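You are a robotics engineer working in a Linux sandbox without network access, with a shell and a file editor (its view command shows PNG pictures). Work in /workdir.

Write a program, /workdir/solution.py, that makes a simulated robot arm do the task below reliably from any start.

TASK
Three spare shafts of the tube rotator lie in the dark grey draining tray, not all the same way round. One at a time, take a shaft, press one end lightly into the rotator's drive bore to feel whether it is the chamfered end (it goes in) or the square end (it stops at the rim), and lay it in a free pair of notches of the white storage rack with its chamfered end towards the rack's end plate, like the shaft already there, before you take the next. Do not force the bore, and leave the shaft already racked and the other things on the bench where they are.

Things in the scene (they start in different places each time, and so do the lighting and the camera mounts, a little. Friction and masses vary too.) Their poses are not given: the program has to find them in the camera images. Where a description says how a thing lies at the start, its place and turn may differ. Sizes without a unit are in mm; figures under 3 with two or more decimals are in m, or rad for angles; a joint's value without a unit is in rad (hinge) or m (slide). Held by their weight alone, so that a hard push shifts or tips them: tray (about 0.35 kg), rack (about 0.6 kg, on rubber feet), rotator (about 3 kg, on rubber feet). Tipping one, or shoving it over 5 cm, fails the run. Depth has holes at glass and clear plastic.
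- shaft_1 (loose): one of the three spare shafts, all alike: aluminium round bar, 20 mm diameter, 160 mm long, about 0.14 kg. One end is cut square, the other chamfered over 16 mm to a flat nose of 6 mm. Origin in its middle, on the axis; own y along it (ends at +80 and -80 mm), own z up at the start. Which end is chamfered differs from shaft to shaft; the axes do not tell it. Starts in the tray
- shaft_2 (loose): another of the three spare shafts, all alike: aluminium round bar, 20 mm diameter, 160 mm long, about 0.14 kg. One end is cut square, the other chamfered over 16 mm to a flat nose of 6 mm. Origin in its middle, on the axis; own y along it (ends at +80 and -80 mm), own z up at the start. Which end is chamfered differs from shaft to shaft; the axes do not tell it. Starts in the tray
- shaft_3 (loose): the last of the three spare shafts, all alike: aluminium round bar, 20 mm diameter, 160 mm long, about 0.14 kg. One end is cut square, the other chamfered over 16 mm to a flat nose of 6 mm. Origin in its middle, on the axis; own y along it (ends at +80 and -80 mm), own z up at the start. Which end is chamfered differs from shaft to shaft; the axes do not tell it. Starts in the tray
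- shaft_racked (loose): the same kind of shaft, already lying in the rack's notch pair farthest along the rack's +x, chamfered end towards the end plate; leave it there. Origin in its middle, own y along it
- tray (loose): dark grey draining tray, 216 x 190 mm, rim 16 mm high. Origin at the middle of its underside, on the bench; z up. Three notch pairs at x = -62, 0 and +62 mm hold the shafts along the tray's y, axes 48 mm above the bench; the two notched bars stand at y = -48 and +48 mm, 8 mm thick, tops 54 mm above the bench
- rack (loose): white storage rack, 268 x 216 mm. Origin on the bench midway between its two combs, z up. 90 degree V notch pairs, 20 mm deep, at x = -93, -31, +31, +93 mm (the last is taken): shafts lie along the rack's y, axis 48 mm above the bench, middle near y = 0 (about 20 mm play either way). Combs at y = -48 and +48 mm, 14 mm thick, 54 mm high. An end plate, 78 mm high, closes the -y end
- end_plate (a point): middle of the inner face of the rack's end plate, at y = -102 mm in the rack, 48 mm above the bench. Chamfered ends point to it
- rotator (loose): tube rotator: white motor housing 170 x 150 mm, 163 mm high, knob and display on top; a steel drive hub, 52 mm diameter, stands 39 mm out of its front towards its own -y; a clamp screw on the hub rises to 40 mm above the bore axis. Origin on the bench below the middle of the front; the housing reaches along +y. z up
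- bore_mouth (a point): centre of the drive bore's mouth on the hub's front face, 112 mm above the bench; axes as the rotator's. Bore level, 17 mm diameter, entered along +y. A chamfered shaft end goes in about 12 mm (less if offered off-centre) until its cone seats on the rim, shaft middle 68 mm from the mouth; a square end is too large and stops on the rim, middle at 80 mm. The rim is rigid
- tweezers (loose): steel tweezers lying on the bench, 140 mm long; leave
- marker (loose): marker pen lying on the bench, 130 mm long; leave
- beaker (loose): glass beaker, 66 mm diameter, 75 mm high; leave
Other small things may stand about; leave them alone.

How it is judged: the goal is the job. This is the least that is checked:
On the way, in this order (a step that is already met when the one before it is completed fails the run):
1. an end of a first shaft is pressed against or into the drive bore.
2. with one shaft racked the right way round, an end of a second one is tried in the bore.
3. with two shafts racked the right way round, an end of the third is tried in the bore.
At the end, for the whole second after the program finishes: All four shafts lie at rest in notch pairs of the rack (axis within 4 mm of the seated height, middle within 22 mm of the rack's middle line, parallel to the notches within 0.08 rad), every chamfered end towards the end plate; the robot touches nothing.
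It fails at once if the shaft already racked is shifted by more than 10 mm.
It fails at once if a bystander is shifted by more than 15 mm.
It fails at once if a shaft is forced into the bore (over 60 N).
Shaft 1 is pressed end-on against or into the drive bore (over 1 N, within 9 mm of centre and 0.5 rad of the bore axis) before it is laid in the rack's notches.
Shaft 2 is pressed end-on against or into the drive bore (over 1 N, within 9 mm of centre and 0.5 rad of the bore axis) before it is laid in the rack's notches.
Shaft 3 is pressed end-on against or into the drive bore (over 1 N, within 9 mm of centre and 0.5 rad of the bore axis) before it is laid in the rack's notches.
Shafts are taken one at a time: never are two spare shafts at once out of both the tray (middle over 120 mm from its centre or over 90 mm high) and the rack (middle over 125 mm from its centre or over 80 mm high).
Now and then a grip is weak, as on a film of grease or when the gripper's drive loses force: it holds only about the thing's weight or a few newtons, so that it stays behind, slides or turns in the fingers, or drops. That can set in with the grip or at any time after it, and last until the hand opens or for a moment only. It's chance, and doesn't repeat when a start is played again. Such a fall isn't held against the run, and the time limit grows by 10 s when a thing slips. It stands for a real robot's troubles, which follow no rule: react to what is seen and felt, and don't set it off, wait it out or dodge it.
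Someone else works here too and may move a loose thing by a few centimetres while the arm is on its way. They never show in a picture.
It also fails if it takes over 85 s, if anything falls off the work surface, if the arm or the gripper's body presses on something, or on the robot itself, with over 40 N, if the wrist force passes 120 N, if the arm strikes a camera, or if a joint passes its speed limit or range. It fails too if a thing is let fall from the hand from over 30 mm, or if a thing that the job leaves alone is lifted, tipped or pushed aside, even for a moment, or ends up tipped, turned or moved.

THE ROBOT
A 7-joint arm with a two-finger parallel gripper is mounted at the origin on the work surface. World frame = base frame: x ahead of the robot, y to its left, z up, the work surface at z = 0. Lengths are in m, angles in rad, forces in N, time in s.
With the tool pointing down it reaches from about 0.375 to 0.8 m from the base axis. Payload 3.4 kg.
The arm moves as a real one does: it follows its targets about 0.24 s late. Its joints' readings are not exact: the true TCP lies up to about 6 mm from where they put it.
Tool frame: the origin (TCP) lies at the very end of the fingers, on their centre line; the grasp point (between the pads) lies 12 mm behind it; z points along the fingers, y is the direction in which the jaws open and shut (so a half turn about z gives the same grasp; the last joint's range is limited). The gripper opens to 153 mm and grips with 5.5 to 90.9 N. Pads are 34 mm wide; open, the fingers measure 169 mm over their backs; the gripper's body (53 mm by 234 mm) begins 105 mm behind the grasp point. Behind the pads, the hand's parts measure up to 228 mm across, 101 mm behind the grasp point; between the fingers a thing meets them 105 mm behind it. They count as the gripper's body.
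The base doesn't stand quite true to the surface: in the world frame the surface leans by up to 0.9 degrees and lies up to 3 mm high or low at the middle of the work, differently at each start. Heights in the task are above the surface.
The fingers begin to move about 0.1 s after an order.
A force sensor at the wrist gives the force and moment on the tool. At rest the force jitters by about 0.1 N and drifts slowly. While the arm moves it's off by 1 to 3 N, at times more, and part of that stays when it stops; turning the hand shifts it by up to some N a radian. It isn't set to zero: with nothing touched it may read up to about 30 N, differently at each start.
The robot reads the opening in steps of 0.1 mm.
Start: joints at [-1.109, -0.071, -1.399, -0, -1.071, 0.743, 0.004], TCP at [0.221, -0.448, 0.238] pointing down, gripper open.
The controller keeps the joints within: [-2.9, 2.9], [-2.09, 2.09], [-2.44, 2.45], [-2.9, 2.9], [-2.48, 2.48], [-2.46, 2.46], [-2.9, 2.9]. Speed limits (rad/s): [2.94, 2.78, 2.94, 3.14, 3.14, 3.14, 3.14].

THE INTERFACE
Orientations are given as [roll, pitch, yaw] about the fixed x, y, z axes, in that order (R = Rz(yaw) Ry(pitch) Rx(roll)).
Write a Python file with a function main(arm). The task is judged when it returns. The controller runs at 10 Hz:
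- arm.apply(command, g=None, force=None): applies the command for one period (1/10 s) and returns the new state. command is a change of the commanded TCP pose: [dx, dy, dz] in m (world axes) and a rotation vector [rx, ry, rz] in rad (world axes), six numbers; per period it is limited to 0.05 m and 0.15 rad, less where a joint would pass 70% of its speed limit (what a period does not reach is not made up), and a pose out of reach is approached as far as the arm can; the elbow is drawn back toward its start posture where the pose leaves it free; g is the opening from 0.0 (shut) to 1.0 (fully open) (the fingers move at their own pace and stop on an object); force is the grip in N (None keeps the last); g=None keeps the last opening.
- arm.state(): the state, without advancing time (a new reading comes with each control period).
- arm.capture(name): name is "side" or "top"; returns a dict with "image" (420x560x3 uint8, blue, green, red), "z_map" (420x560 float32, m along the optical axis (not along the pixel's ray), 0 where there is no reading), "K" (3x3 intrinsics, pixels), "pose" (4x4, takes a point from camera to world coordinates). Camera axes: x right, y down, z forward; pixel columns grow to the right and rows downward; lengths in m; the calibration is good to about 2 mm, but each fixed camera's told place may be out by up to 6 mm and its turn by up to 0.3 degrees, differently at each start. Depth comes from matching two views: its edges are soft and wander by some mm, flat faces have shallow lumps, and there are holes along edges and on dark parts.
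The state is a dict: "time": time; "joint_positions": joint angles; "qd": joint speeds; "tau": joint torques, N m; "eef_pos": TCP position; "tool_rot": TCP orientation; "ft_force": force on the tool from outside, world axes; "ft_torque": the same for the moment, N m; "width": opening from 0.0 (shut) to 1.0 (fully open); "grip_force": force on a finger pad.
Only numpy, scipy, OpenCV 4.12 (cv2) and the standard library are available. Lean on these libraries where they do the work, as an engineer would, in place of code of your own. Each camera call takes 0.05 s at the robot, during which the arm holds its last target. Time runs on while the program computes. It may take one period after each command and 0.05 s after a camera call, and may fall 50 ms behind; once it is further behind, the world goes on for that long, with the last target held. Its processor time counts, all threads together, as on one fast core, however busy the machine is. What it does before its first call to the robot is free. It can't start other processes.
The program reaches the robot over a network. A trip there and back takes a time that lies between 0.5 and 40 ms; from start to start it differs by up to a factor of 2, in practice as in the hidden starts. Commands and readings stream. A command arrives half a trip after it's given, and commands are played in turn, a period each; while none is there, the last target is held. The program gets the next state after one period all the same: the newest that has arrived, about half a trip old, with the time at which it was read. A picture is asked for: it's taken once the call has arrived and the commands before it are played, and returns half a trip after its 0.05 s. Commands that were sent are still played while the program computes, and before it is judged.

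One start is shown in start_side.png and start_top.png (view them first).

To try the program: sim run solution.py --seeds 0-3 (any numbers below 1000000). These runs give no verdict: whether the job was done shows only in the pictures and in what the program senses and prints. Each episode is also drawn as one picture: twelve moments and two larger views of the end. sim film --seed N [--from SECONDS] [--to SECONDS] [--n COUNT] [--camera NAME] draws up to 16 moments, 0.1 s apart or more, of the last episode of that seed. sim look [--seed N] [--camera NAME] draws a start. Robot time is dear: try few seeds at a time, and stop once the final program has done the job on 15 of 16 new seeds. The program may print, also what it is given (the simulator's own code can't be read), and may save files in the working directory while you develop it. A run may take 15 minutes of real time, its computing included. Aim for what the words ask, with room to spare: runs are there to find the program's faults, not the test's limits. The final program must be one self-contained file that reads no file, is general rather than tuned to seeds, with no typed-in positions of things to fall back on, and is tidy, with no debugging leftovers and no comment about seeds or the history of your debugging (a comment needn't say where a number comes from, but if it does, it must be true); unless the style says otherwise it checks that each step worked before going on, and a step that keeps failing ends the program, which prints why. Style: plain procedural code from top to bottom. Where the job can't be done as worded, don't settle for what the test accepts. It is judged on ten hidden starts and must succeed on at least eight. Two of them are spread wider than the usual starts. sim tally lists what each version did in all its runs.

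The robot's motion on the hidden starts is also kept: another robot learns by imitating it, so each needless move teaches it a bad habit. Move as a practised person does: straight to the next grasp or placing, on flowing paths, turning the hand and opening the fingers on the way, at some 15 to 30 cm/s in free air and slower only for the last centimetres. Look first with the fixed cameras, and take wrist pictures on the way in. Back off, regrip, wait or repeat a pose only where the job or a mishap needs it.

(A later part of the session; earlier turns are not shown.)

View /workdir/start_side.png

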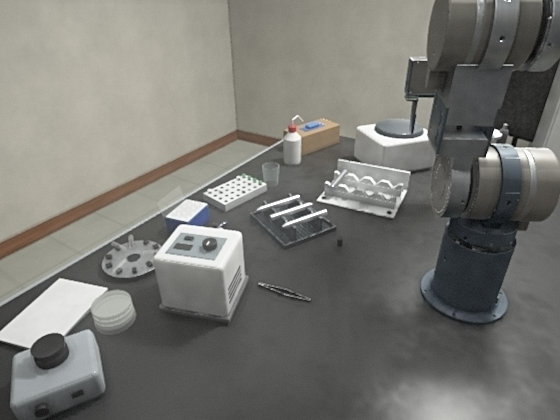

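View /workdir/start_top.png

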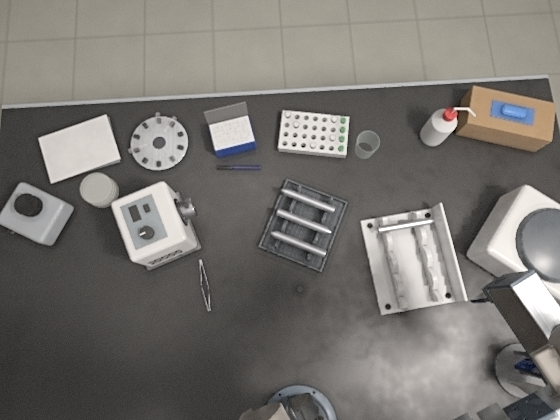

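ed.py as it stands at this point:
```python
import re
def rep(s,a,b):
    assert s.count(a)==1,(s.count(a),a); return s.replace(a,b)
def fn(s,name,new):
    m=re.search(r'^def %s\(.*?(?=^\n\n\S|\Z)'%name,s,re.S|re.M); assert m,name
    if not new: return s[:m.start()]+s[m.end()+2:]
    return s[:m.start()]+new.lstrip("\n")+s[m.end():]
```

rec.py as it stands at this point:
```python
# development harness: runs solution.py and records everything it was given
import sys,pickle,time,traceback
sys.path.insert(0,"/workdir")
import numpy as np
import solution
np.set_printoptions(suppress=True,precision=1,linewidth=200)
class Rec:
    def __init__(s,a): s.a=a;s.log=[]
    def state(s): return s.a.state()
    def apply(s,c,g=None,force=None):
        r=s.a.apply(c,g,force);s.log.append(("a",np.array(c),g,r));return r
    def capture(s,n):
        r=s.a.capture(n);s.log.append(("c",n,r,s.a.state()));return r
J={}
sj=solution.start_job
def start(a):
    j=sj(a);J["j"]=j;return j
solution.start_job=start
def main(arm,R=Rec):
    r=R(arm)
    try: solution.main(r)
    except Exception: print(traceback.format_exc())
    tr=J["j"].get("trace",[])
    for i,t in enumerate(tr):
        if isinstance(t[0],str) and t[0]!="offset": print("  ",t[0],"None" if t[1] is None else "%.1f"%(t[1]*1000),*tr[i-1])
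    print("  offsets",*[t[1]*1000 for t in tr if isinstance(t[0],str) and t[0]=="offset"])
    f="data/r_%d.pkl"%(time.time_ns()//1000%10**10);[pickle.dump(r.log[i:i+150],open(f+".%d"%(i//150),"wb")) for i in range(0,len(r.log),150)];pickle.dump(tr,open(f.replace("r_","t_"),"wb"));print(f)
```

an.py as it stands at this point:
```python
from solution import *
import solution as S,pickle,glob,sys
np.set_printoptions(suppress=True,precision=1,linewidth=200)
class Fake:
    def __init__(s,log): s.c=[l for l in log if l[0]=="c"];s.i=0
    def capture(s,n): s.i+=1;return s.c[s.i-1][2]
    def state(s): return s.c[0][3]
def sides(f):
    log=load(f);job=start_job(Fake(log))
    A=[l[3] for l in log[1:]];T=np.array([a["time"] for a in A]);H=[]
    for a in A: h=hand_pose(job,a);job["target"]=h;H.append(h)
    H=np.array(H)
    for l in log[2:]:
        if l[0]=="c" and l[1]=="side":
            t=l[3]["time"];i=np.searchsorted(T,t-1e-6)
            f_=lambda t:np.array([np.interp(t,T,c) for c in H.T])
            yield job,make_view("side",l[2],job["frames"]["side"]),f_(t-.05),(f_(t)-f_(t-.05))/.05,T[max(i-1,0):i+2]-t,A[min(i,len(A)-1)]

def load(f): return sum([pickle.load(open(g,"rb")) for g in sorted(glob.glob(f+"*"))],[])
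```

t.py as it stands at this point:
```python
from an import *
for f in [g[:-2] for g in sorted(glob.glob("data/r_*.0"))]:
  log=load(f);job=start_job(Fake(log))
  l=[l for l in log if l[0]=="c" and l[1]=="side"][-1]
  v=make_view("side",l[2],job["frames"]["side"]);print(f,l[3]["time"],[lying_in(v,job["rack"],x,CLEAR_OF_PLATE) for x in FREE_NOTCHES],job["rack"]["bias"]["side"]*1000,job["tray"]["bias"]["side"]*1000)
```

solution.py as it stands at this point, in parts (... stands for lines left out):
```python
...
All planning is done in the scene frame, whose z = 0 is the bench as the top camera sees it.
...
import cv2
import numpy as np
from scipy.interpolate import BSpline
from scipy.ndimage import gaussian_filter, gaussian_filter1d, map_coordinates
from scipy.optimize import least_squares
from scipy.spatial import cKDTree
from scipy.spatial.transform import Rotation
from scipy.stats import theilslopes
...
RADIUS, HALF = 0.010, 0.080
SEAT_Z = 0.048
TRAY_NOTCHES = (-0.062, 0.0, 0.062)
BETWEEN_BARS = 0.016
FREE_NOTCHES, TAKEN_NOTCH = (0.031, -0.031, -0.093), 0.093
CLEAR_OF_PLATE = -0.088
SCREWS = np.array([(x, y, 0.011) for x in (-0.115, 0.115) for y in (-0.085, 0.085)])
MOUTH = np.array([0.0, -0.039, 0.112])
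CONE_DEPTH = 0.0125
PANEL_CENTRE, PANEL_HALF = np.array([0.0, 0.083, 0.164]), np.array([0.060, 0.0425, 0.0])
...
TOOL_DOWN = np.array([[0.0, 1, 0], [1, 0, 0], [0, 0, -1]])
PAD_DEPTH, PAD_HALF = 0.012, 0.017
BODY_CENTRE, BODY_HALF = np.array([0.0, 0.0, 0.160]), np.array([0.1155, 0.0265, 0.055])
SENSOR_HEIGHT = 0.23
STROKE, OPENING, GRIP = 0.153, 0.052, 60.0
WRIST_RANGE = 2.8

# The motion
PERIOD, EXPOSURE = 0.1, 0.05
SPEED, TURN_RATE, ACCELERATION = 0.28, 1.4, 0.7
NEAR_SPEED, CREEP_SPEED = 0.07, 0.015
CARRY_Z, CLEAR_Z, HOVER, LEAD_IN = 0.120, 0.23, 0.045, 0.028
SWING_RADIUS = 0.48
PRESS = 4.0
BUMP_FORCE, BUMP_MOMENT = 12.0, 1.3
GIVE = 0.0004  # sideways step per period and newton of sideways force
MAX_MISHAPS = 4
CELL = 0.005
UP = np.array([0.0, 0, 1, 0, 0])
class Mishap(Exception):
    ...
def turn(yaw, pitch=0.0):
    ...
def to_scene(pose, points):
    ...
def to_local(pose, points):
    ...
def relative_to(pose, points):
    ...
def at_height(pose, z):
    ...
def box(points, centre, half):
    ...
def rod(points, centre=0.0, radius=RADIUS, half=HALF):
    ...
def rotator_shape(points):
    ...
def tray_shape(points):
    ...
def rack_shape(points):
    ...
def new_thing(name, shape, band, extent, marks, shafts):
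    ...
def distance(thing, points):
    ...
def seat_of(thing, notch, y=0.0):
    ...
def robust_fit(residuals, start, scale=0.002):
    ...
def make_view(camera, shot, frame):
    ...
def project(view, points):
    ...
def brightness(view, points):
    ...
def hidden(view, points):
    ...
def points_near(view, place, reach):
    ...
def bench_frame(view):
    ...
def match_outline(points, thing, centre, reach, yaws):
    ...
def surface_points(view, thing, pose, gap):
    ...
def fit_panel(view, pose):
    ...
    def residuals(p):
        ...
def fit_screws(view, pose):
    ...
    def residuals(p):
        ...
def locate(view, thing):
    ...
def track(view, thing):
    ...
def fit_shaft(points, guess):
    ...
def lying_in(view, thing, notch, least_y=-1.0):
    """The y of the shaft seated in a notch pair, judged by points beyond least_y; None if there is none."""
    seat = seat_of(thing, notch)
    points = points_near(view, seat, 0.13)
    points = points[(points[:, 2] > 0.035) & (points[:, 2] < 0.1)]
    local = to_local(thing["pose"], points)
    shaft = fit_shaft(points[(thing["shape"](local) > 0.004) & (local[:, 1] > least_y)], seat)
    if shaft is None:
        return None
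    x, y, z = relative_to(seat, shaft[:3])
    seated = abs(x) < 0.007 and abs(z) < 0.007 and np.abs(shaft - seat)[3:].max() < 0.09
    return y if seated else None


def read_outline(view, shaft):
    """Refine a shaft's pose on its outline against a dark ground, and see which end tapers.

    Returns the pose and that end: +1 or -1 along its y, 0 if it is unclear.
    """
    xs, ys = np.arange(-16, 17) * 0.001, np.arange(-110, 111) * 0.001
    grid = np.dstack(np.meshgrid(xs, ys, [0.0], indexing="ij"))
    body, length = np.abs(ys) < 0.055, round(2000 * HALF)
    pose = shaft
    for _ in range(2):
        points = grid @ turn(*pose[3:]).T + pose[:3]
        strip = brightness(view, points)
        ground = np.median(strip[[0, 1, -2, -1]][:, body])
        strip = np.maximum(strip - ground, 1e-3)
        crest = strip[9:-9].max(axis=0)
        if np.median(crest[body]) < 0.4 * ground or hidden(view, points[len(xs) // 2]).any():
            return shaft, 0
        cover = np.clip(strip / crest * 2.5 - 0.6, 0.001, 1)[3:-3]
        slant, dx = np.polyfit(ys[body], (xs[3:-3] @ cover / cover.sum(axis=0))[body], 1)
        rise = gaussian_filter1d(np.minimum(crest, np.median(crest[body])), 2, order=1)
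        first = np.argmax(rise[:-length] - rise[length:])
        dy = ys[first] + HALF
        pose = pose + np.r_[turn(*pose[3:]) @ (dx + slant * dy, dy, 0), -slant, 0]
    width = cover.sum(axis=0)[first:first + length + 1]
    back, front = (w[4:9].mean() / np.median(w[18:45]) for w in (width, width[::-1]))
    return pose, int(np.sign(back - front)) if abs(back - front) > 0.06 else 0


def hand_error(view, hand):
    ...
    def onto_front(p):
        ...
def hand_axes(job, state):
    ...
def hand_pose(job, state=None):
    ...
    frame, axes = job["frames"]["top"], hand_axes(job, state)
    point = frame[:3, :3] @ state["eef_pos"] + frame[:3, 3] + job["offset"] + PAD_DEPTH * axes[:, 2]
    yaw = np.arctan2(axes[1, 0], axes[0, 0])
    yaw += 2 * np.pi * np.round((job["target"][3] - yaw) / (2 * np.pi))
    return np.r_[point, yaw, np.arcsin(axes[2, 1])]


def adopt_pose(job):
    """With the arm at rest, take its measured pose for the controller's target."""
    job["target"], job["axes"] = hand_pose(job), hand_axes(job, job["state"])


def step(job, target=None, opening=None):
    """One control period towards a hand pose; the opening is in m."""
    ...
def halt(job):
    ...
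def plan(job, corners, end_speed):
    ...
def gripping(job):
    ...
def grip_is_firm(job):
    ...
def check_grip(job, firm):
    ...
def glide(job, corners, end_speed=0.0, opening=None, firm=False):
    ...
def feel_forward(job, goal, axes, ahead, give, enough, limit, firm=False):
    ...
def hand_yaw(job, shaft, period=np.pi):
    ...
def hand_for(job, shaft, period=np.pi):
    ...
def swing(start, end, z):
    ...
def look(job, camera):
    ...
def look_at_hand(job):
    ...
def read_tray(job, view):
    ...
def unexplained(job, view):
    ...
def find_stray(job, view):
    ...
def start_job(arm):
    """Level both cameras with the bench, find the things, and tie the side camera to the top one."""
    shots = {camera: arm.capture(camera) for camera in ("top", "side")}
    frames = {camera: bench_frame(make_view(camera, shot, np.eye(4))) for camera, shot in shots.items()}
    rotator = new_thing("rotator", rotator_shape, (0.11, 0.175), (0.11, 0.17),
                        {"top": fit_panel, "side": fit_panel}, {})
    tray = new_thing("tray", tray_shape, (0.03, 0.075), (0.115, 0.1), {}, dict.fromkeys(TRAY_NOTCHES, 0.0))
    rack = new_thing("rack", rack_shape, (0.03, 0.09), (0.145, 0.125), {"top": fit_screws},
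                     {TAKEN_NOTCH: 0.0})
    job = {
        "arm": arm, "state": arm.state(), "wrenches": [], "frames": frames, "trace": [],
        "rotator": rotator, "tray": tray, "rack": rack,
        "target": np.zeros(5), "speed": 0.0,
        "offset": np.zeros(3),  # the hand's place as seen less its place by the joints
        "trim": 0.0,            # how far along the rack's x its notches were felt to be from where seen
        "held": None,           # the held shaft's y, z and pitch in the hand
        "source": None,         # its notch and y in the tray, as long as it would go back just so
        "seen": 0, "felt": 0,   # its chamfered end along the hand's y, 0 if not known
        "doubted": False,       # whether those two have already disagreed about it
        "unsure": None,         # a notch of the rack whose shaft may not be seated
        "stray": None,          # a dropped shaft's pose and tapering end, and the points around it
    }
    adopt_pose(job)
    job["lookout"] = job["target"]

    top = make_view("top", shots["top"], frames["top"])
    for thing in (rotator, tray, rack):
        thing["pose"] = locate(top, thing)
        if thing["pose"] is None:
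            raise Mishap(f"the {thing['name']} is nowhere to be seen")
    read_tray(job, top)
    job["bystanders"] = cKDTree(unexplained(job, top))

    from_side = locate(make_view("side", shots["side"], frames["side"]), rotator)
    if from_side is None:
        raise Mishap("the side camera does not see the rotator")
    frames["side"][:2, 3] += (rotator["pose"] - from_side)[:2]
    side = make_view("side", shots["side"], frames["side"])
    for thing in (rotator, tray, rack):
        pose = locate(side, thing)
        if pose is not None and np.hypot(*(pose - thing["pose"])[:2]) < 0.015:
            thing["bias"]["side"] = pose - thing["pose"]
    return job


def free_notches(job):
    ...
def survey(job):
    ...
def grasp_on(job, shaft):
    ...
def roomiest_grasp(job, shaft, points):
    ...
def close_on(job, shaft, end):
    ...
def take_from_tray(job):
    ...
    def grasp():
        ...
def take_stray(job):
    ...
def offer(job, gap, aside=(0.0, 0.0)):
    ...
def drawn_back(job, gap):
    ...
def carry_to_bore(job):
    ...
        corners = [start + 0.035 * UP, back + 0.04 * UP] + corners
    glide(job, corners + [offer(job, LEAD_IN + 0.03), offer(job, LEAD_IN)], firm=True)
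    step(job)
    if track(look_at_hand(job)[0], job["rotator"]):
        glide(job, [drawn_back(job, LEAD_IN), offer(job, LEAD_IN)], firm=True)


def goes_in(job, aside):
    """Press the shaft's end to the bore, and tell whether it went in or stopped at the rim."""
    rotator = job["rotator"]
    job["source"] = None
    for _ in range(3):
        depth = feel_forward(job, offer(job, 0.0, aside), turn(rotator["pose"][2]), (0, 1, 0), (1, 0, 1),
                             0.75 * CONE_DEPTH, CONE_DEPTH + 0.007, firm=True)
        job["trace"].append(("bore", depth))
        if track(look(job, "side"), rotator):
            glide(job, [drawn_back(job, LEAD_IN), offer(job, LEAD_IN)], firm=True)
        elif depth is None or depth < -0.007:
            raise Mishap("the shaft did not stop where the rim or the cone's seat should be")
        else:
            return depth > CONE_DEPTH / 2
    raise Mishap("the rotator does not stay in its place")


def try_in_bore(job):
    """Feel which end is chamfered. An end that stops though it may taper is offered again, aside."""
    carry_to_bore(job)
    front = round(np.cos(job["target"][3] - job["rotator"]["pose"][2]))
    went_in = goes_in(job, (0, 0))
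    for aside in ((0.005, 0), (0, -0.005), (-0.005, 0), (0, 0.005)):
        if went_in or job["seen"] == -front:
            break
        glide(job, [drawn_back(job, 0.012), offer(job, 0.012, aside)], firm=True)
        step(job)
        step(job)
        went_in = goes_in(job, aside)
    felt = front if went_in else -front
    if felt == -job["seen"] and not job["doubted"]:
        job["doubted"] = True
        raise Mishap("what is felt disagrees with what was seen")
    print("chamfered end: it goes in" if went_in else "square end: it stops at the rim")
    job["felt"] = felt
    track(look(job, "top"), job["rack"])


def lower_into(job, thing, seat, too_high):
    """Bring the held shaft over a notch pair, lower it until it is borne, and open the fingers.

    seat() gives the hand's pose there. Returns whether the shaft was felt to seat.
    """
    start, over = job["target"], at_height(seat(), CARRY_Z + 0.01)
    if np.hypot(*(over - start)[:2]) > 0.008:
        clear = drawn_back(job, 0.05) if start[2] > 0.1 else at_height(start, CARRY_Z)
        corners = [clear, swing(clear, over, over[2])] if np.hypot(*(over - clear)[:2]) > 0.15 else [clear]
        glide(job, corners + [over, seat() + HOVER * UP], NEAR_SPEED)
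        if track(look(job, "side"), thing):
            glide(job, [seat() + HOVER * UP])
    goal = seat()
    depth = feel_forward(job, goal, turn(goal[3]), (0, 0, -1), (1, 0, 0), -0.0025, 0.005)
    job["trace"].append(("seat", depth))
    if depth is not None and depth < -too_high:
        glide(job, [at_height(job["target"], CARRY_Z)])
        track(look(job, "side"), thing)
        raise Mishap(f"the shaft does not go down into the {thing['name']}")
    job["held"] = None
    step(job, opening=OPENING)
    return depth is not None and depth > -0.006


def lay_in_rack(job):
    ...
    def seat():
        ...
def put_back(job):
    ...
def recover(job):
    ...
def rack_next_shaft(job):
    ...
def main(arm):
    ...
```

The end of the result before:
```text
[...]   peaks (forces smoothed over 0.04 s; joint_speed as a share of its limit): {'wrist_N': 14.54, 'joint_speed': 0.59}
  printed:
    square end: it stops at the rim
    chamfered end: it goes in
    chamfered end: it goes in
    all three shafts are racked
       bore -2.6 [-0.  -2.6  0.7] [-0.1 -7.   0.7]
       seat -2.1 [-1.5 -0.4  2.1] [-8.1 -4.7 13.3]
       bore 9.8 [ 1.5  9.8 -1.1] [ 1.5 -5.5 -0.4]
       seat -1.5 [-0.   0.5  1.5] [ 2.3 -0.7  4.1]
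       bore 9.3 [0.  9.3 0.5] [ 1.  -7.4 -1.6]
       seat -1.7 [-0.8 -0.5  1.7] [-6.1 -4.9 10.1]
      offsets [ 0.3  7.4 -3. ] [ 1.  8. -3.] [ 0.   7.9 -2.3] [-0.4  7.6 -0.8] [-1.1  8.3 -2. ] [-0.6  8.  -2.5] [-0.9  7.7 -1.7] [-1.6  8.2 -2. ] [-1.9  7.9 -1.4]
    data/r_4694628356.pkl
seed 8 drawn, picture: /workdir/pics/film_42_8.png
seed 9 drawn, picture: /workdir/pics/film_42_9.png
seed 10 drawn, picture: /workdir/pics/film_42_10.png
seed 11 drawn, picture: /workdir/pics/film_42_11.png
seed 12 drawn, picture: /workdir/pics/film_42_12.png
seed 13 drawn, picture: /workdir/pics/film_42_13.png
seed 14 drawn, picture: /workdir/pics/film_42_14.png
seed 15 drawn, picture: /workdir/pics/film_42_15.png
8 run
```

```bash
cd /workdir; python3 - <<'E'
from ed import *
s=open('solution.py').read()
s=rep(s,"NEAR_SPEED, CREEP_SPEED = 0.07, 0.015","NEAR_SPEED, CREEP_SPEED = 0.07, 0.013")
s=rep(s,'''    adopt_pose(job)
    view, rack''','''    if np.linalg.norm((hand_pose(job) - lookout)[:3]) > 0.006:
        step(job)
        step(job)
        adopt_pose(job)
    view, rack''')
s=rep(s,'''    seat = seat_of(thing, notch)
    points = points_near''','''    thing = dict(thing, pose=thing["pose"] + thing["bias"][view["camera"]])
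    seat = seat_of(thing, notch)
    points = points_near''')
s=rep(s,'''def goes_in(job, aside):
    """Press the shaft's end to the bore, and tell whether it went in or stopped at the rim."""''','''def press_to_bore(job, aside=(0.0, 0.0)):
    """Press the shaft's end lightly to the bore; returns how deep it went."""''')
s=rep(s,"return depth > CONE_DEPTH / 2","return depth")
s=rep(s,'''    went_in = goes_in(job, (0, 0))
''','''    # Only a depth close to half-way between rim and seat is decided by the outline.
    threshold = CONE_DEPTH / 2 - 0.0015 * front * job["seen"]
    went_in = press_to_bore(job) > threshold
''')
s=rep(s,"went_in = goes_in(job, aside)","went_in = press_to_bore(job, aside) > threshold")
open('solution.py','w').write(s)
E
cat > drop.py <<'E'
# development harness: lets the first shaft go at a random moment of its carry, to exercise recovery
import sys,os;sys.path.insert(0,"/workdir")
import rec,numpy as np,time
LO,HI=map(float,open("/workdir/droprange").read().split())
class D(rec.Rec):
    n=0;at=LO+(HI-LO)*np.random.default_rng(time.time_ns()).random()
    def apply(s,c,g=None,force=None):
        st=s.a.state()
        if s.n==0 and st["time"]>s.at and st["grip_force"]>30:
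            s.n=1;print("DROP at %.1f"%st["time"],st["eef_pos"]*1000);g=0.2
        elif s.n in(1,2): s.n+=1;g=g if g is not None else (0.2 if s.n==2 else 0.0)
        return super().apply(c,g,force)
def main(arm): rec.main(arm,D)
E
rm -f data/r_* data/t_*; echo 4.2 7.5 > droprange; sim run drop.py --seeds 20-23 | grep -v offsets; echo 7.5 10.5 > droprange; sim run drop.py --seeds 24-27| grep -v offsets
```

```text
seed 20: ran (55.31 s, 0.44 s of it while the program computed)
  peaks (forces smoothed over 0.04 s; joint_speed as a share of its limit): {'wrist_N': 19.36, 'joint_speed': 0.58}; upsets: ['rotator was moved 26 mm at 4.5 s']
  printed:
    the rotator has been moved by 27 mm
    DROP at 6.4 [475.1 194.6  96.1]
    6.6 s: the shaft has left the fingers
    square end: it stops at the rim
    chamfered end: it goes in
    chamfered end: it goes in
    all three shafts are racked
       bore 0.2 [-0.1  0.2  0.2] [ 0.6 -5.1  0.4]
       bore 0.2 [-0.2  0.2  0.1] [ 0.5 -6.9  0.5]
       bore 0.1 [-0.1  0.1  0.2] [ 0.7 -4.4  1.3]
       bore 0.3 [-0.3  0.3  0.1] [ 0.7 -7.4  0.7]
       bore 0.2 [-0.2  0.2  0.1] [ 0.5 -7.2  1.1]
       seat -1.6 [-0.3  0.1  1.6] [-5.1 -2.6  7.5]
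       bore 10.8 [ 0.  10.8  0.2] [ 2.1 -5.3 -0. ]
       seat -0.4 [0.5 0.1 0.4] [ 4.9 -1.9  6.4]
       bore 10.5 [-0.1 10.5  0.4] [ 1.  -7.5  3.7]
       seat -0.2 [-0.1 -0.1  0.2] [-4.9 -3.3  7.1]
    data/r_4784369035.pkl
seed 21: ran (42.98 s, 0.37 s of it while the program computed)
  peaks (forces smoothed over 0.04 s; joint_speed as a share of its limit): {'wrist_N': 24.52, 'joint_speed': 0.52}
  printed:
    DROP at 4.7 [529.   33.5 101.7]
    4.9 s: the shaft has left the fingers
    chamfered end: it goes in
    square end: it stops at the rim
    chamfered end: it goes in
    all three shafts are racked
       bore 13.2 [ 0.4 13.2  0.6] [ 3.1 -4.1 -2. ]
       seat -2.3 [0.8 0.5 2.3] [ 5.5 -1.7  9.3]
       bore 0.1 [-0.1  0.1  0.6] [ 0.1 -6.8  0.7]
       seat -2.3 [0.1 0.5 2.3] [ 4.3 -8.8 20. ]
       bore 13.0 [ 0.6 13.   0.8] [ 2.7 -6.6 -1.4]
       seat -2.8 [-0.4 -0.5  2.8] [-6.6 -7.  25.3]
    data/r_4771788021.pkl
seed 22: ran (65.37 s, 0.57 s of it while the program computed)
  peaks (forces smoothed over 0.04 s; joint_speed as a share of its limit): {'wrist_N': 22.97, 'joint_speed': 0.57}
  printed:
    DROP at 6.9 [382.5 129.3 100.9]
    7.1 s: the shaft has left the fingers
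    16.5 s: the fingers did not close on the shaft
    chamfered end: it goes in
    square end: it stops at the rim
    chamfered end: it goes in
    all three shafts are racked
       bore 12.8 [ 0.1 12.8  0.5] [ 2.8 -6.   0.3]
       seat -0.9 [0.8 0.5 0.9] [ 5.6 -3.3 10.2]
       bore -1.1 [-0.5 -1.1  0.5] [ 1.1 -8.1  1.6]
       bore -1.3 [-0.  -1.3  0.5] [ 0.7 -6.   0.9]
       bore -1.3 [-0.2 -1.3  0.5] [ 0.9 -6.8  1.2]
       bore -1.2 [-0.  -1.2  0.5] [ 0.6 -5.5  0.8]
       bore -1.1 [-0.2 -1.1  0.5] [ 0.6 -5.7  0.6]
       seat -1.0 [-0.   0.6  1. ] [ 2.2 -9.  17.9]
       bore 11.3 [-0.4 11.3  0.6] [-1.9 -5.   3.5]
       seat -2.0 [ 0.  -0.5  2. ] [-2.4 -2.2  4.6]
    data/r_4786730760.pkl
seed 23: ran (40.52 s, 0.88 s of it while the program computed)
  peaks (forces smoothed over 0.04 s; joint_speed as a share of its limit): {'wrist_N': 100.29, 'joint_speed': 0.26}; upsets: ['rotator was moved 27 mm at 4.5 s']
  printed:
    DROP at 4.7 [535.5  50.8 106.4]
    4.9 s: the shaft has left the fingers
    the rotator has been moved by 27 mm
    13.0 s: the fingers do not get down to the shaft
    21.7 s: the fingers do not get down to the shaft
    30.4 s: the fingers do not get down to the shaft
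    39.1 s: the fingers do not get down to the shaft
    giving up: this step keeps failing
    data/r_4763357442.pkl
seed 20 drawn, picture: /workdir/pics/film_46_20.png
seed 21 drawn, picture: /workdir/pics/film_46_21.png
seed 22 drawn, picture: /workdir/pics/film_46_22.png
seed 23 drawn, picture: /workdir/pics/film_46_23.png
4 run
seed 24: ran (41.74 s, 0.84 s of it while the program computed)
  peaks (forces smoothed over 0.04 s; joint_speed as a share of its limit): {'wrist_N': 39.04, 'joint_speed': 0.58}; upsets: ['rotator was moved 35 mm at 4.4 s']
  printed:
    the rotator has been moved by 35 mm
    chamfered end: it goes in
    DROP at 10.2 [ 492.7 -225.7  112. ]
    10.4 s: the shaft has left the fingers
    17.9 s: the fingers did not close on the shaft
    25.1 s: the fingers do not get down to the shaft
    32.7 s: the fingers did not close on the shaft
    40.3 s: the fingers did not close on the shaft
    giving up: this step keeps failing
       bore 11.0 [-0.7 11.   0.2] [-2.2 -5.6 -0.5]
    data/r_4823577045.pkl
seed 25: ran (61.28 s, 0.47 s of it while the program computed)
  peaks (forces smoothed over 0.04 s; joint_speed as a share of its limit): {'wrist_N': 12.52, 'joint_speed': 0.56}
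  printed:
    chamfered end: it goes in
    DROP at 9.7 [ 467.3 -324.1  100.3]
    9.9 s: the shaft has left the fingers
    square end: it stops at the rim
    chamfered end: it goes in
    square end: it stops at the rim
    all three shafts are racked
       bore 10.3 [-0.2 10.3  0.5] [-1.8 -7.  -0.7]
       bore 1.1 [0.1 1.1 0.7] [-0.9 -7.5 -0.4]
       bore 0.5 [0.  0.5 0.7] [-0.7 -4.9  0.6]
       bore 0.8 [0.  0.8 0.7] [-0.7 -4.9  0.6]
       bore 0.8 [0.  0.8 0.7] [-0.5 -4.4  0.2]
       bore 0.7 [0.  0.7 0.8] [-1.3 -9.3  0.2]
       seat -2.3 [-1.  -0.3  2.3] [-6.1 -1.5  9.8]
       bore 10.4 [-0.6 10.4  0.7] [-3.5 -7.3  2.5]
       seat -2.2 [0.5 0.6 2.2] [ 4.3 -1.4  6.4]
       bore -0.4 [ 0.  -0.4  0.7] [-1.1 -7.7  0.3]
       bore -0.7 [ 0.  -0.7  0.7] [-0.9 -4.5 -0.2]
       bore -0.7 [ 0.1 -0.7  0.7] [-0.6 -4.6  0.3]
       bore -0.5 [-0.  -0.5  0.6] [-0.6 -4.7  0. ]
       bore -0.5 [-0.  -0.5  0.8] [-1.3 -9.   1. ]
       seat -0.6 [0.  0.5 0.6] [ 3.  -1.5  5.6]
    data/r_4841552990.pkl
seed 26: ran (53.94 s, 0.48 s of it while the program computed)
  peaks (forces smoothed over 0.04 s; joint_speed as a share of its limit): {'wrist_N': 23.72, 'joint_speed': 0.54}
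  printed:
    square end: it stops at the rim
    DROP at 8.1 [ 454.3 -270.3  108.3]
    8.4 s: the shaft has left the fingers
    square end: it stops at the rim
    chamfered end: it goes in
    42.1 s: the grip has gone weak
    chamfered end: it goes in
    all three shafts are racked
       bore -0.6 [-0.  -0.6  0.6] [ 0.8 -6.2  0.5]
       bore -2.8 [ 0.1 -2.8  0.7] [ 0.6 -4.7 -0.3]
       bore -2.8 [-0.1 -2.8  0.5] [ 0.7 -7.8  1.3]
       bore -2.8 [ 0.2 -2.8  0.6] [ 1.  -4.7  0.4]
       bore -2.7 [-0.  -2.7  0.5] [ 0.9 -7.6  1.9]
       bore -2.8 [-0.2 -2.8  0.5] [ 0.7 -7.5  1.1]
       seat 0.7 [-0.2 -0.3 -0.7] [-1.9 -0.7  7.7]
       bore 12.2 [-0.5 12.2  0.2] [ 0.1 -7.7 -0. ]
       seat -0.7 [-0.1  0.5  0.7] [ 0.9 -2.6  6.8]
       seat 2.6 [-0.8  0.1 -2.6] [ 0.6 -5.2 11.2]
       bore 10.0 [-1.1 10.   0.9] [-3.  -6.4  4.6]
       seat -2.6 [-1.1 -0.5  2.6] [-6.8 -7.4 26.6]
    data/r_4844493364.pkl
seed 27: ran (57.04 s, 0.56 s of it while the program computed)
  peaks (forces smoothed over 0.04 s; joint_speed as a share of its limit): {'wrist_N': 22.24, 'joint_speed': 0.53}; upsets: ['rotator was moved 32 mm at 2.6 s']
  printed:
    the rotator has been moved by 32 mm
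    chamfered end: it goes in
    DROP at 7.7 [465. 121. 102.]
    7.9 s: the shaft has left the fingers
    chamfered end: it goes in
    chamfered end: it goes in
    39.6 s: the grip has gone weak
    square end: it stops at the rim
    all three shafts are racked
       bore 11.8 [ 0.5 11.8  0.1] [ 2.8 -4.3 -1. ]
       bore 7.7 [-0.4  7.7 -2.3] [ 0.5 -8.1 -1.6]
       seat 3.7 [ 0.6 -0.  -3.7] [ 5.8 -2.7  9.6]
       bore 12.2 [-0.2 12.2 -0. ] [ 0.9 -8.3  1.6]
       seat 1.0 [-0.7  0.1 -1. ] [-7.3 -5.3 11.9]
       seat None [ 0.7 -0.  -6.1] [ 1.6 -0.8  2.7]
       bore 0.6 [-0.2  0.6  0.1] [ 0.6 -7.1  1.4]
       seat 1.1 [-0.7  0.1 -1.1] [-6. -5. 11.]
    data/r_4843043002.pkl
seed 24 drawn, picture: /workdir/pics/film_50_24.png
seed 25 drawn, picture: /workdir/pics/film_50_25.png
seed 26 drawn, picture: /workdir/pics/film_50_26.png
seed 27 drawn, picture: /workdir/pics/film_50_27.png
4 run
```

```bash
cd /workdir; mkdir -p drops; mv data/r_* drops/; cat > t.py <<'E'
from an import *
ims=[]
for f in [g[:-2] for g in sorted(glob.glob("drops/r_*.0"))]:
  log=load(f);job=start_job(Fake(log));k=0;print(f,job["tapers"])
  for l in log[2:]:
    if l[0]=="c" and l[1]=="top" and l[3]["eef_pos"][0]<.25 and k<2:
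      k+=1;v=make_view("top",l[2],job["frames"]["top"])
      for n in("rotator","rack"):track(v,job[n])
      read_tray(job,v)
      try: sh,e=find_stray(job,v)
      except Mishap as m: print(m);continue
      print("  ",l[3]["time"],sh*[1000,1000,1000,100,100],e,job["tapers"])
      r,c,_=project(v,sh[:3]);r0,c0=int(r)-50,int(c)-55
      im=cv2.resize(l[2]["image"][r0:r0+100,c0:c0+110],None,fx=4,fy=4,interpolation=cv2.INTER_CUBIC)
      for rr,cc in zip(*project(v,np.array([(0,y,0) for y in(-.08,0,.08)])@turn(*sh[3:]).T+sh[:3])[:2]): cv2.circle(im,(int((cc-c0+.5)*4),int((rr-r0+.5)*4)),3,(0,0,255),-1)
      cv2.putText(im,f[-8:-4]+" %d"%k,(5,20),0,.7,(0,255,0),2);ims.append(im)
while len(ims)%4: ims.append(ims[0]*0)
cv2.imwrite("m.png",np.vstack([np.hstack(ims[i:i+4]) for i in range(0,len(ims),4)]))
E
python3 t.py
```

View /workdir/m.png

```text
drops/r_4763357442.pkl {-0.062: 1, 0.0: 1, 0.062: -1}
the rotator has been moved by 27 mm
   8.7 [730.6 158.2   9.4  14.3  -3.6] 1 {0.0: 1, 0.062: -1}
   17.475 [730.5 158.1   9.9  15.1  -1.3] 1 {0.0: 1, 0.062: -1}
drops/r_4771788021.pkl {-0.062: 1, 0.0: -1, 0.062: 1}
   8.475 [ 247.7 -538.7   25.6  187.5    3.7] 0 {-0.062: 1, 0.0: 1, 0.062: 1}
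drops/r_4784369035.pkl {-0.062: -1, 0.0: 1, 0.062: 1}
the rotator has been moved by 27 mm
   10.5667 [473.1 205.7  10.   -1.8   0.4] 0 {0.0: 1, 0.062: 1}
drops/r_4786730760.pkl {-0.062: 1, 0.0: -1, 0.062: 1}
   10.85 [262.3 184.8  10.  272.3   0.4] -1 {0.0: -1, 0.062: 1}
   20.6583 [209.3 207.9  10.  271.5   0.4] -1 {0.0: -1, 0.062: 1}
drops/r_4823577045.pkl {-0.062: 1, 0.0: -1, 0.062: 1}
the rotator has been moved by 35 mm
   13.3667 [ 462.3 -155.5    9.9  134.    -2.6] 1 {0.0: -1, 0.062: 1}
   21.1917 [ 461.4 -159.3   10.   134.3   -2.6] 1 {0.0: -1, 0.062: 1}
drops/r_4841552990.pkl {-0.062: 1, 0.0: 1, 0.062: -1}
   13.4167 [ 456.3 -333.7   45.8   18.3    3.2] 0 {0.0: 1, 0.062: -1}
drops/r_4843043002.pkl {-0.062: 1, 0.0: 1, 0.062: -1}
the rotator has been moved by 32 mm
   11.4917 [481.   99.3  29.3 308.4  34.3] 0 {0.0: 1, 0.062: -1}
   44.2833 [ 580.5 -291.7   46.   306.4   -1.3] -1 {0.062: -1}
drops/r_4844493364.pkl {-0.062: -1, 0.0: 1, 0.062: 1}
   10.9167 [ 445.8 -304.7   46.   306.9   -1.6] 0 {0.0: 0, 0.062: 1}
```

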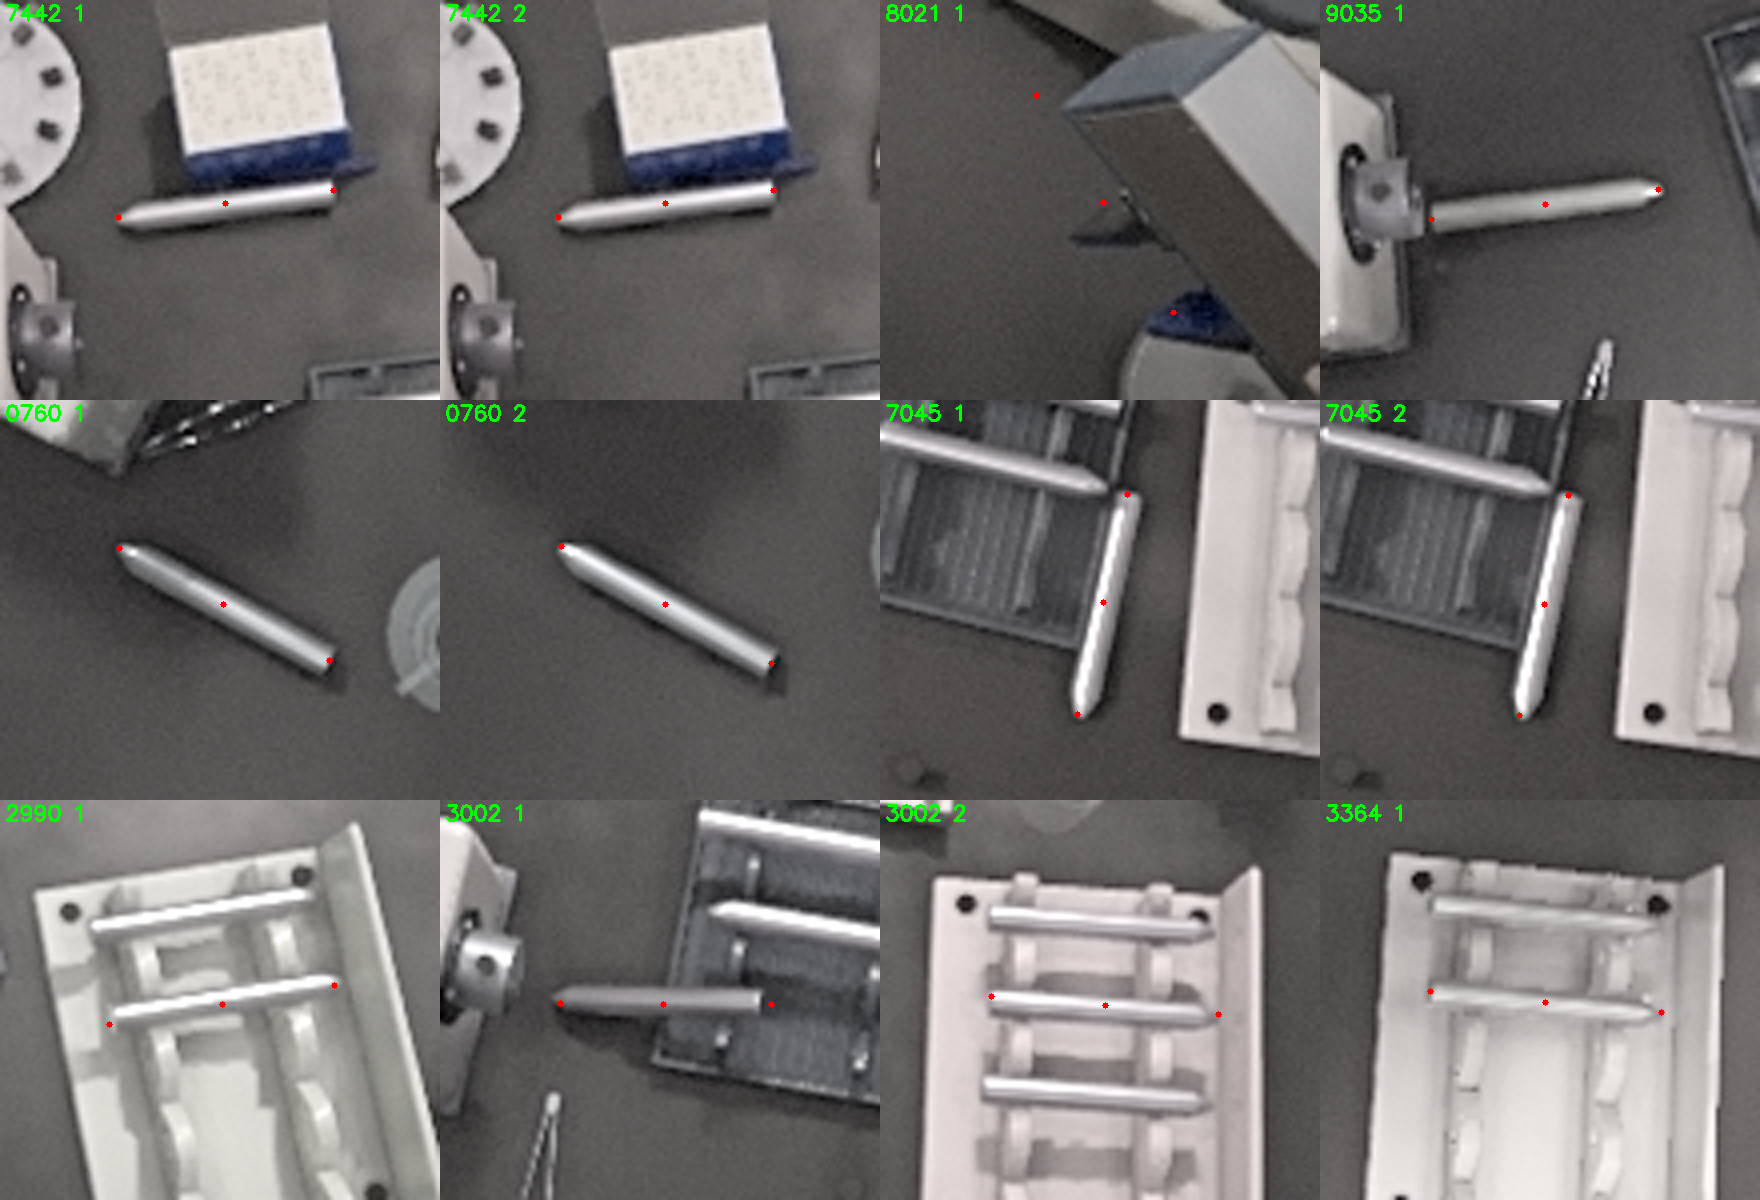

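```bash
cd /workdir; sed 's/^    return pose, int(np.sign(back - front)).*/    return pose, round(back-front,2)/; s/            return shaft, 0/            return shaft, ("hid" if hidden(view, points[len(xs) \/\/ 2]).any() else "dim")/' solution.py > sol2.py; cat > t.py <<'E'
from an import *
import sol2
ims=[]
for f in [g[:-2] for g in sorted(glob.glob("drops/r_*.0"))]:
  log=load(f);job=start_job(Fake(log));print(f)
  for l in log:
    if l[0]=="c" and l[1]=="top" and l[3]["eef_pos"][1]<-.15:
      v=make_view("top",l[2],job["frames"]["top"]);sol2.read_tray(job,v);print("  %.1f"%l[3]["time"],{k:(str(e),round(job["tray"]["shafts"][k]*1000,1).item()) for k,e in job["tapers"].items()})
      if f[-4:] in("8021","0760","2990","3364") and job["tapers"] and l[3]["time"]<45:
        x,y=np.mgrid[-.11:.11:.0006,-.13:.13:.0006];im=brightness(v,to_scene(job["tray"]["pose"],np.dstack([x,y,0*x+.048]))).astype(np.uint8);cv2.putText(im,f[-4:]+" %.0f"%l[3]["time"],(5,20),0,.7,255,2);ims.append(im)
while len(ims)%5: ims.append(ims[0]*0)
cv2.imwrite("m.png",np.vstack([np.hstack(ims[i:i+5]) for i in range(0,len(ims),5)]))
E
python3 t.py
```

View /workdir/m.png

```text
drops/r_4763357442.pkl
  0.1 {-0.062: ('0.4', -1.5), 0.0: ('0.41', 4.7), 0.062: ('-0.33', 5.5)}
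  8.7 {0.0: ('0.36', 4.6), 0.062: ('-0.23', 6.5)}
  17.5 {0.0: ('0.38', 5.3), 0.062: ('-0.24', 6.7)}
  26.0 {0.0: ('0.36', 4.5), 0.062: ('-0.23', 6.6)}
  34.8 {0.0: ('0.35', 4.3), 0.062: ('-0.25', 6.3)}
drops/r_4771788021.pkl
  0.1 {-0.062: ('0.29', -9.0), 0.0: ('-0.19', -6.8), 0.062: ('0.42', 4.0)}
  8.5 {-0.062: ('0.25', 14.0), 0.0: ('0.1', -9.1), 0.062: ('0.21', 2.1)}
  20.2 {0.0: ('-0.26', -8.4), 0.062: ('0.36', 3.6)}
  29.1 {0.062: ('0.2', 3.5)}
drops/r_4784369035.pkl
  0.1 {-0.062: ('-0.4', -9.6), 0.0: ('0.37', -12.2), 0.062: ('0.17', 5.1)}
  10.6 {0.0: ('0.27', -13.2), 0.062: ('0.2', 4.6)}
  30.3 {0.0: ('0.32', -13.2), 0.062: ('0.21', 4.3)}
  41.8 {0.062: ('0.24', 4.4)}
drops/r_4786730760.pkl
  0.1 {-0.062: ('0.31', -4.5), 0.0: ('-0.08', -9.6), 0.062: ('0.42', -6.7)}
  10.8 {0.0: ('-0.14', -8.3), 0.062: ('0.42', -6.4)}
  20.7 {0.0: ('-0.12', -9.7), 0.062: ('0.41', -7.6)}
  35.7 {0.0: ('-0.05', -9.3), 0.062: ('0.42', -7.3)}
  52.0 {0.062: ('0.34', -7.4)}
drops/r_4823577045.pkl
  0.1 {-0.062: ('0.33', -10.2), 0.0: ('-0.38', 0.9), 0.062: ('0.28', 2.5)}
  13.4 {0.0: ('-0.39', -0.8), 0.062: ('0.45', 0.8)}
  21.2 {0.0: ('-0.15', 1.4), 0.062: ('0.39', 5.1)}
  28.2 {0.0: ('-0.1', -2.7), 0.062: ('0.4', 0.3)}
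  35.9 {0.0: ('-0.24', -4.4), 0.062: ('0.48', 2.3)}
drops/r_4841552990.pkl
  0.1 {-0.062: ('0.29', 6.8), 0.0: ('0.33', 5.9), 0.062: ('-0.21', -10.1)}
  13.4 {0.0: ('0.35', 7.2), 0.062: ('-0.25', -9.4)}
  31.8 {0.0: ('0.35', 8.7), 0.062: ('-0.26', -7.6)}
  42.4 {0.062: ('-0.02', -7.9)}
drops/r_4843043002.pkl
  0.1 {-0.062: ('0.2', 10.4), 0.0: ('0.29', -7.5), 0.062: ('-0.21', 11.9)}
  11.5 {0.0: ('0.35', -10.0), 0.062: ('-0.22', 9.8)}
  25.5 {0.0: ('0.33', -4.9), 0.062: ('-0.19', 15.0)}
  36.6 {0.062: ('-0.18', 14.1)}
  44.3 {0.062: ('-0.24', 13.6)}
drops/r_4844493364.pkl
  0.1 {-0.062: ('-0.28', 1.1), 0.0: ('0.12', 10.8), 0.062: ('0.4', 12.2)}
  10.9 {0.0: ('0.03', 9.2), 0.062: ('0.07', 10.9)}
  27.6 {0.0: ('-0.01', 10.3), 0.062: ('0.06', 12.7)}
  38.9 {0.062: ('0.33', 11.8)}
Traceback (most recent call last):
  File "/workdir/t.py", line 12, in <module>
    cv2.imwrite("m.png",np.vstack([np.hstack(ims[i:i+5]) for i in range(0,len(ims),5)]))
                        ~~~~~~~~~^^^^^^^^^^^^^^^^^^^^^^^^^^^^^^^^^^^^^^^^^^^^^^^^^^^^^^
ValueError: need at least one array to concatenate
```

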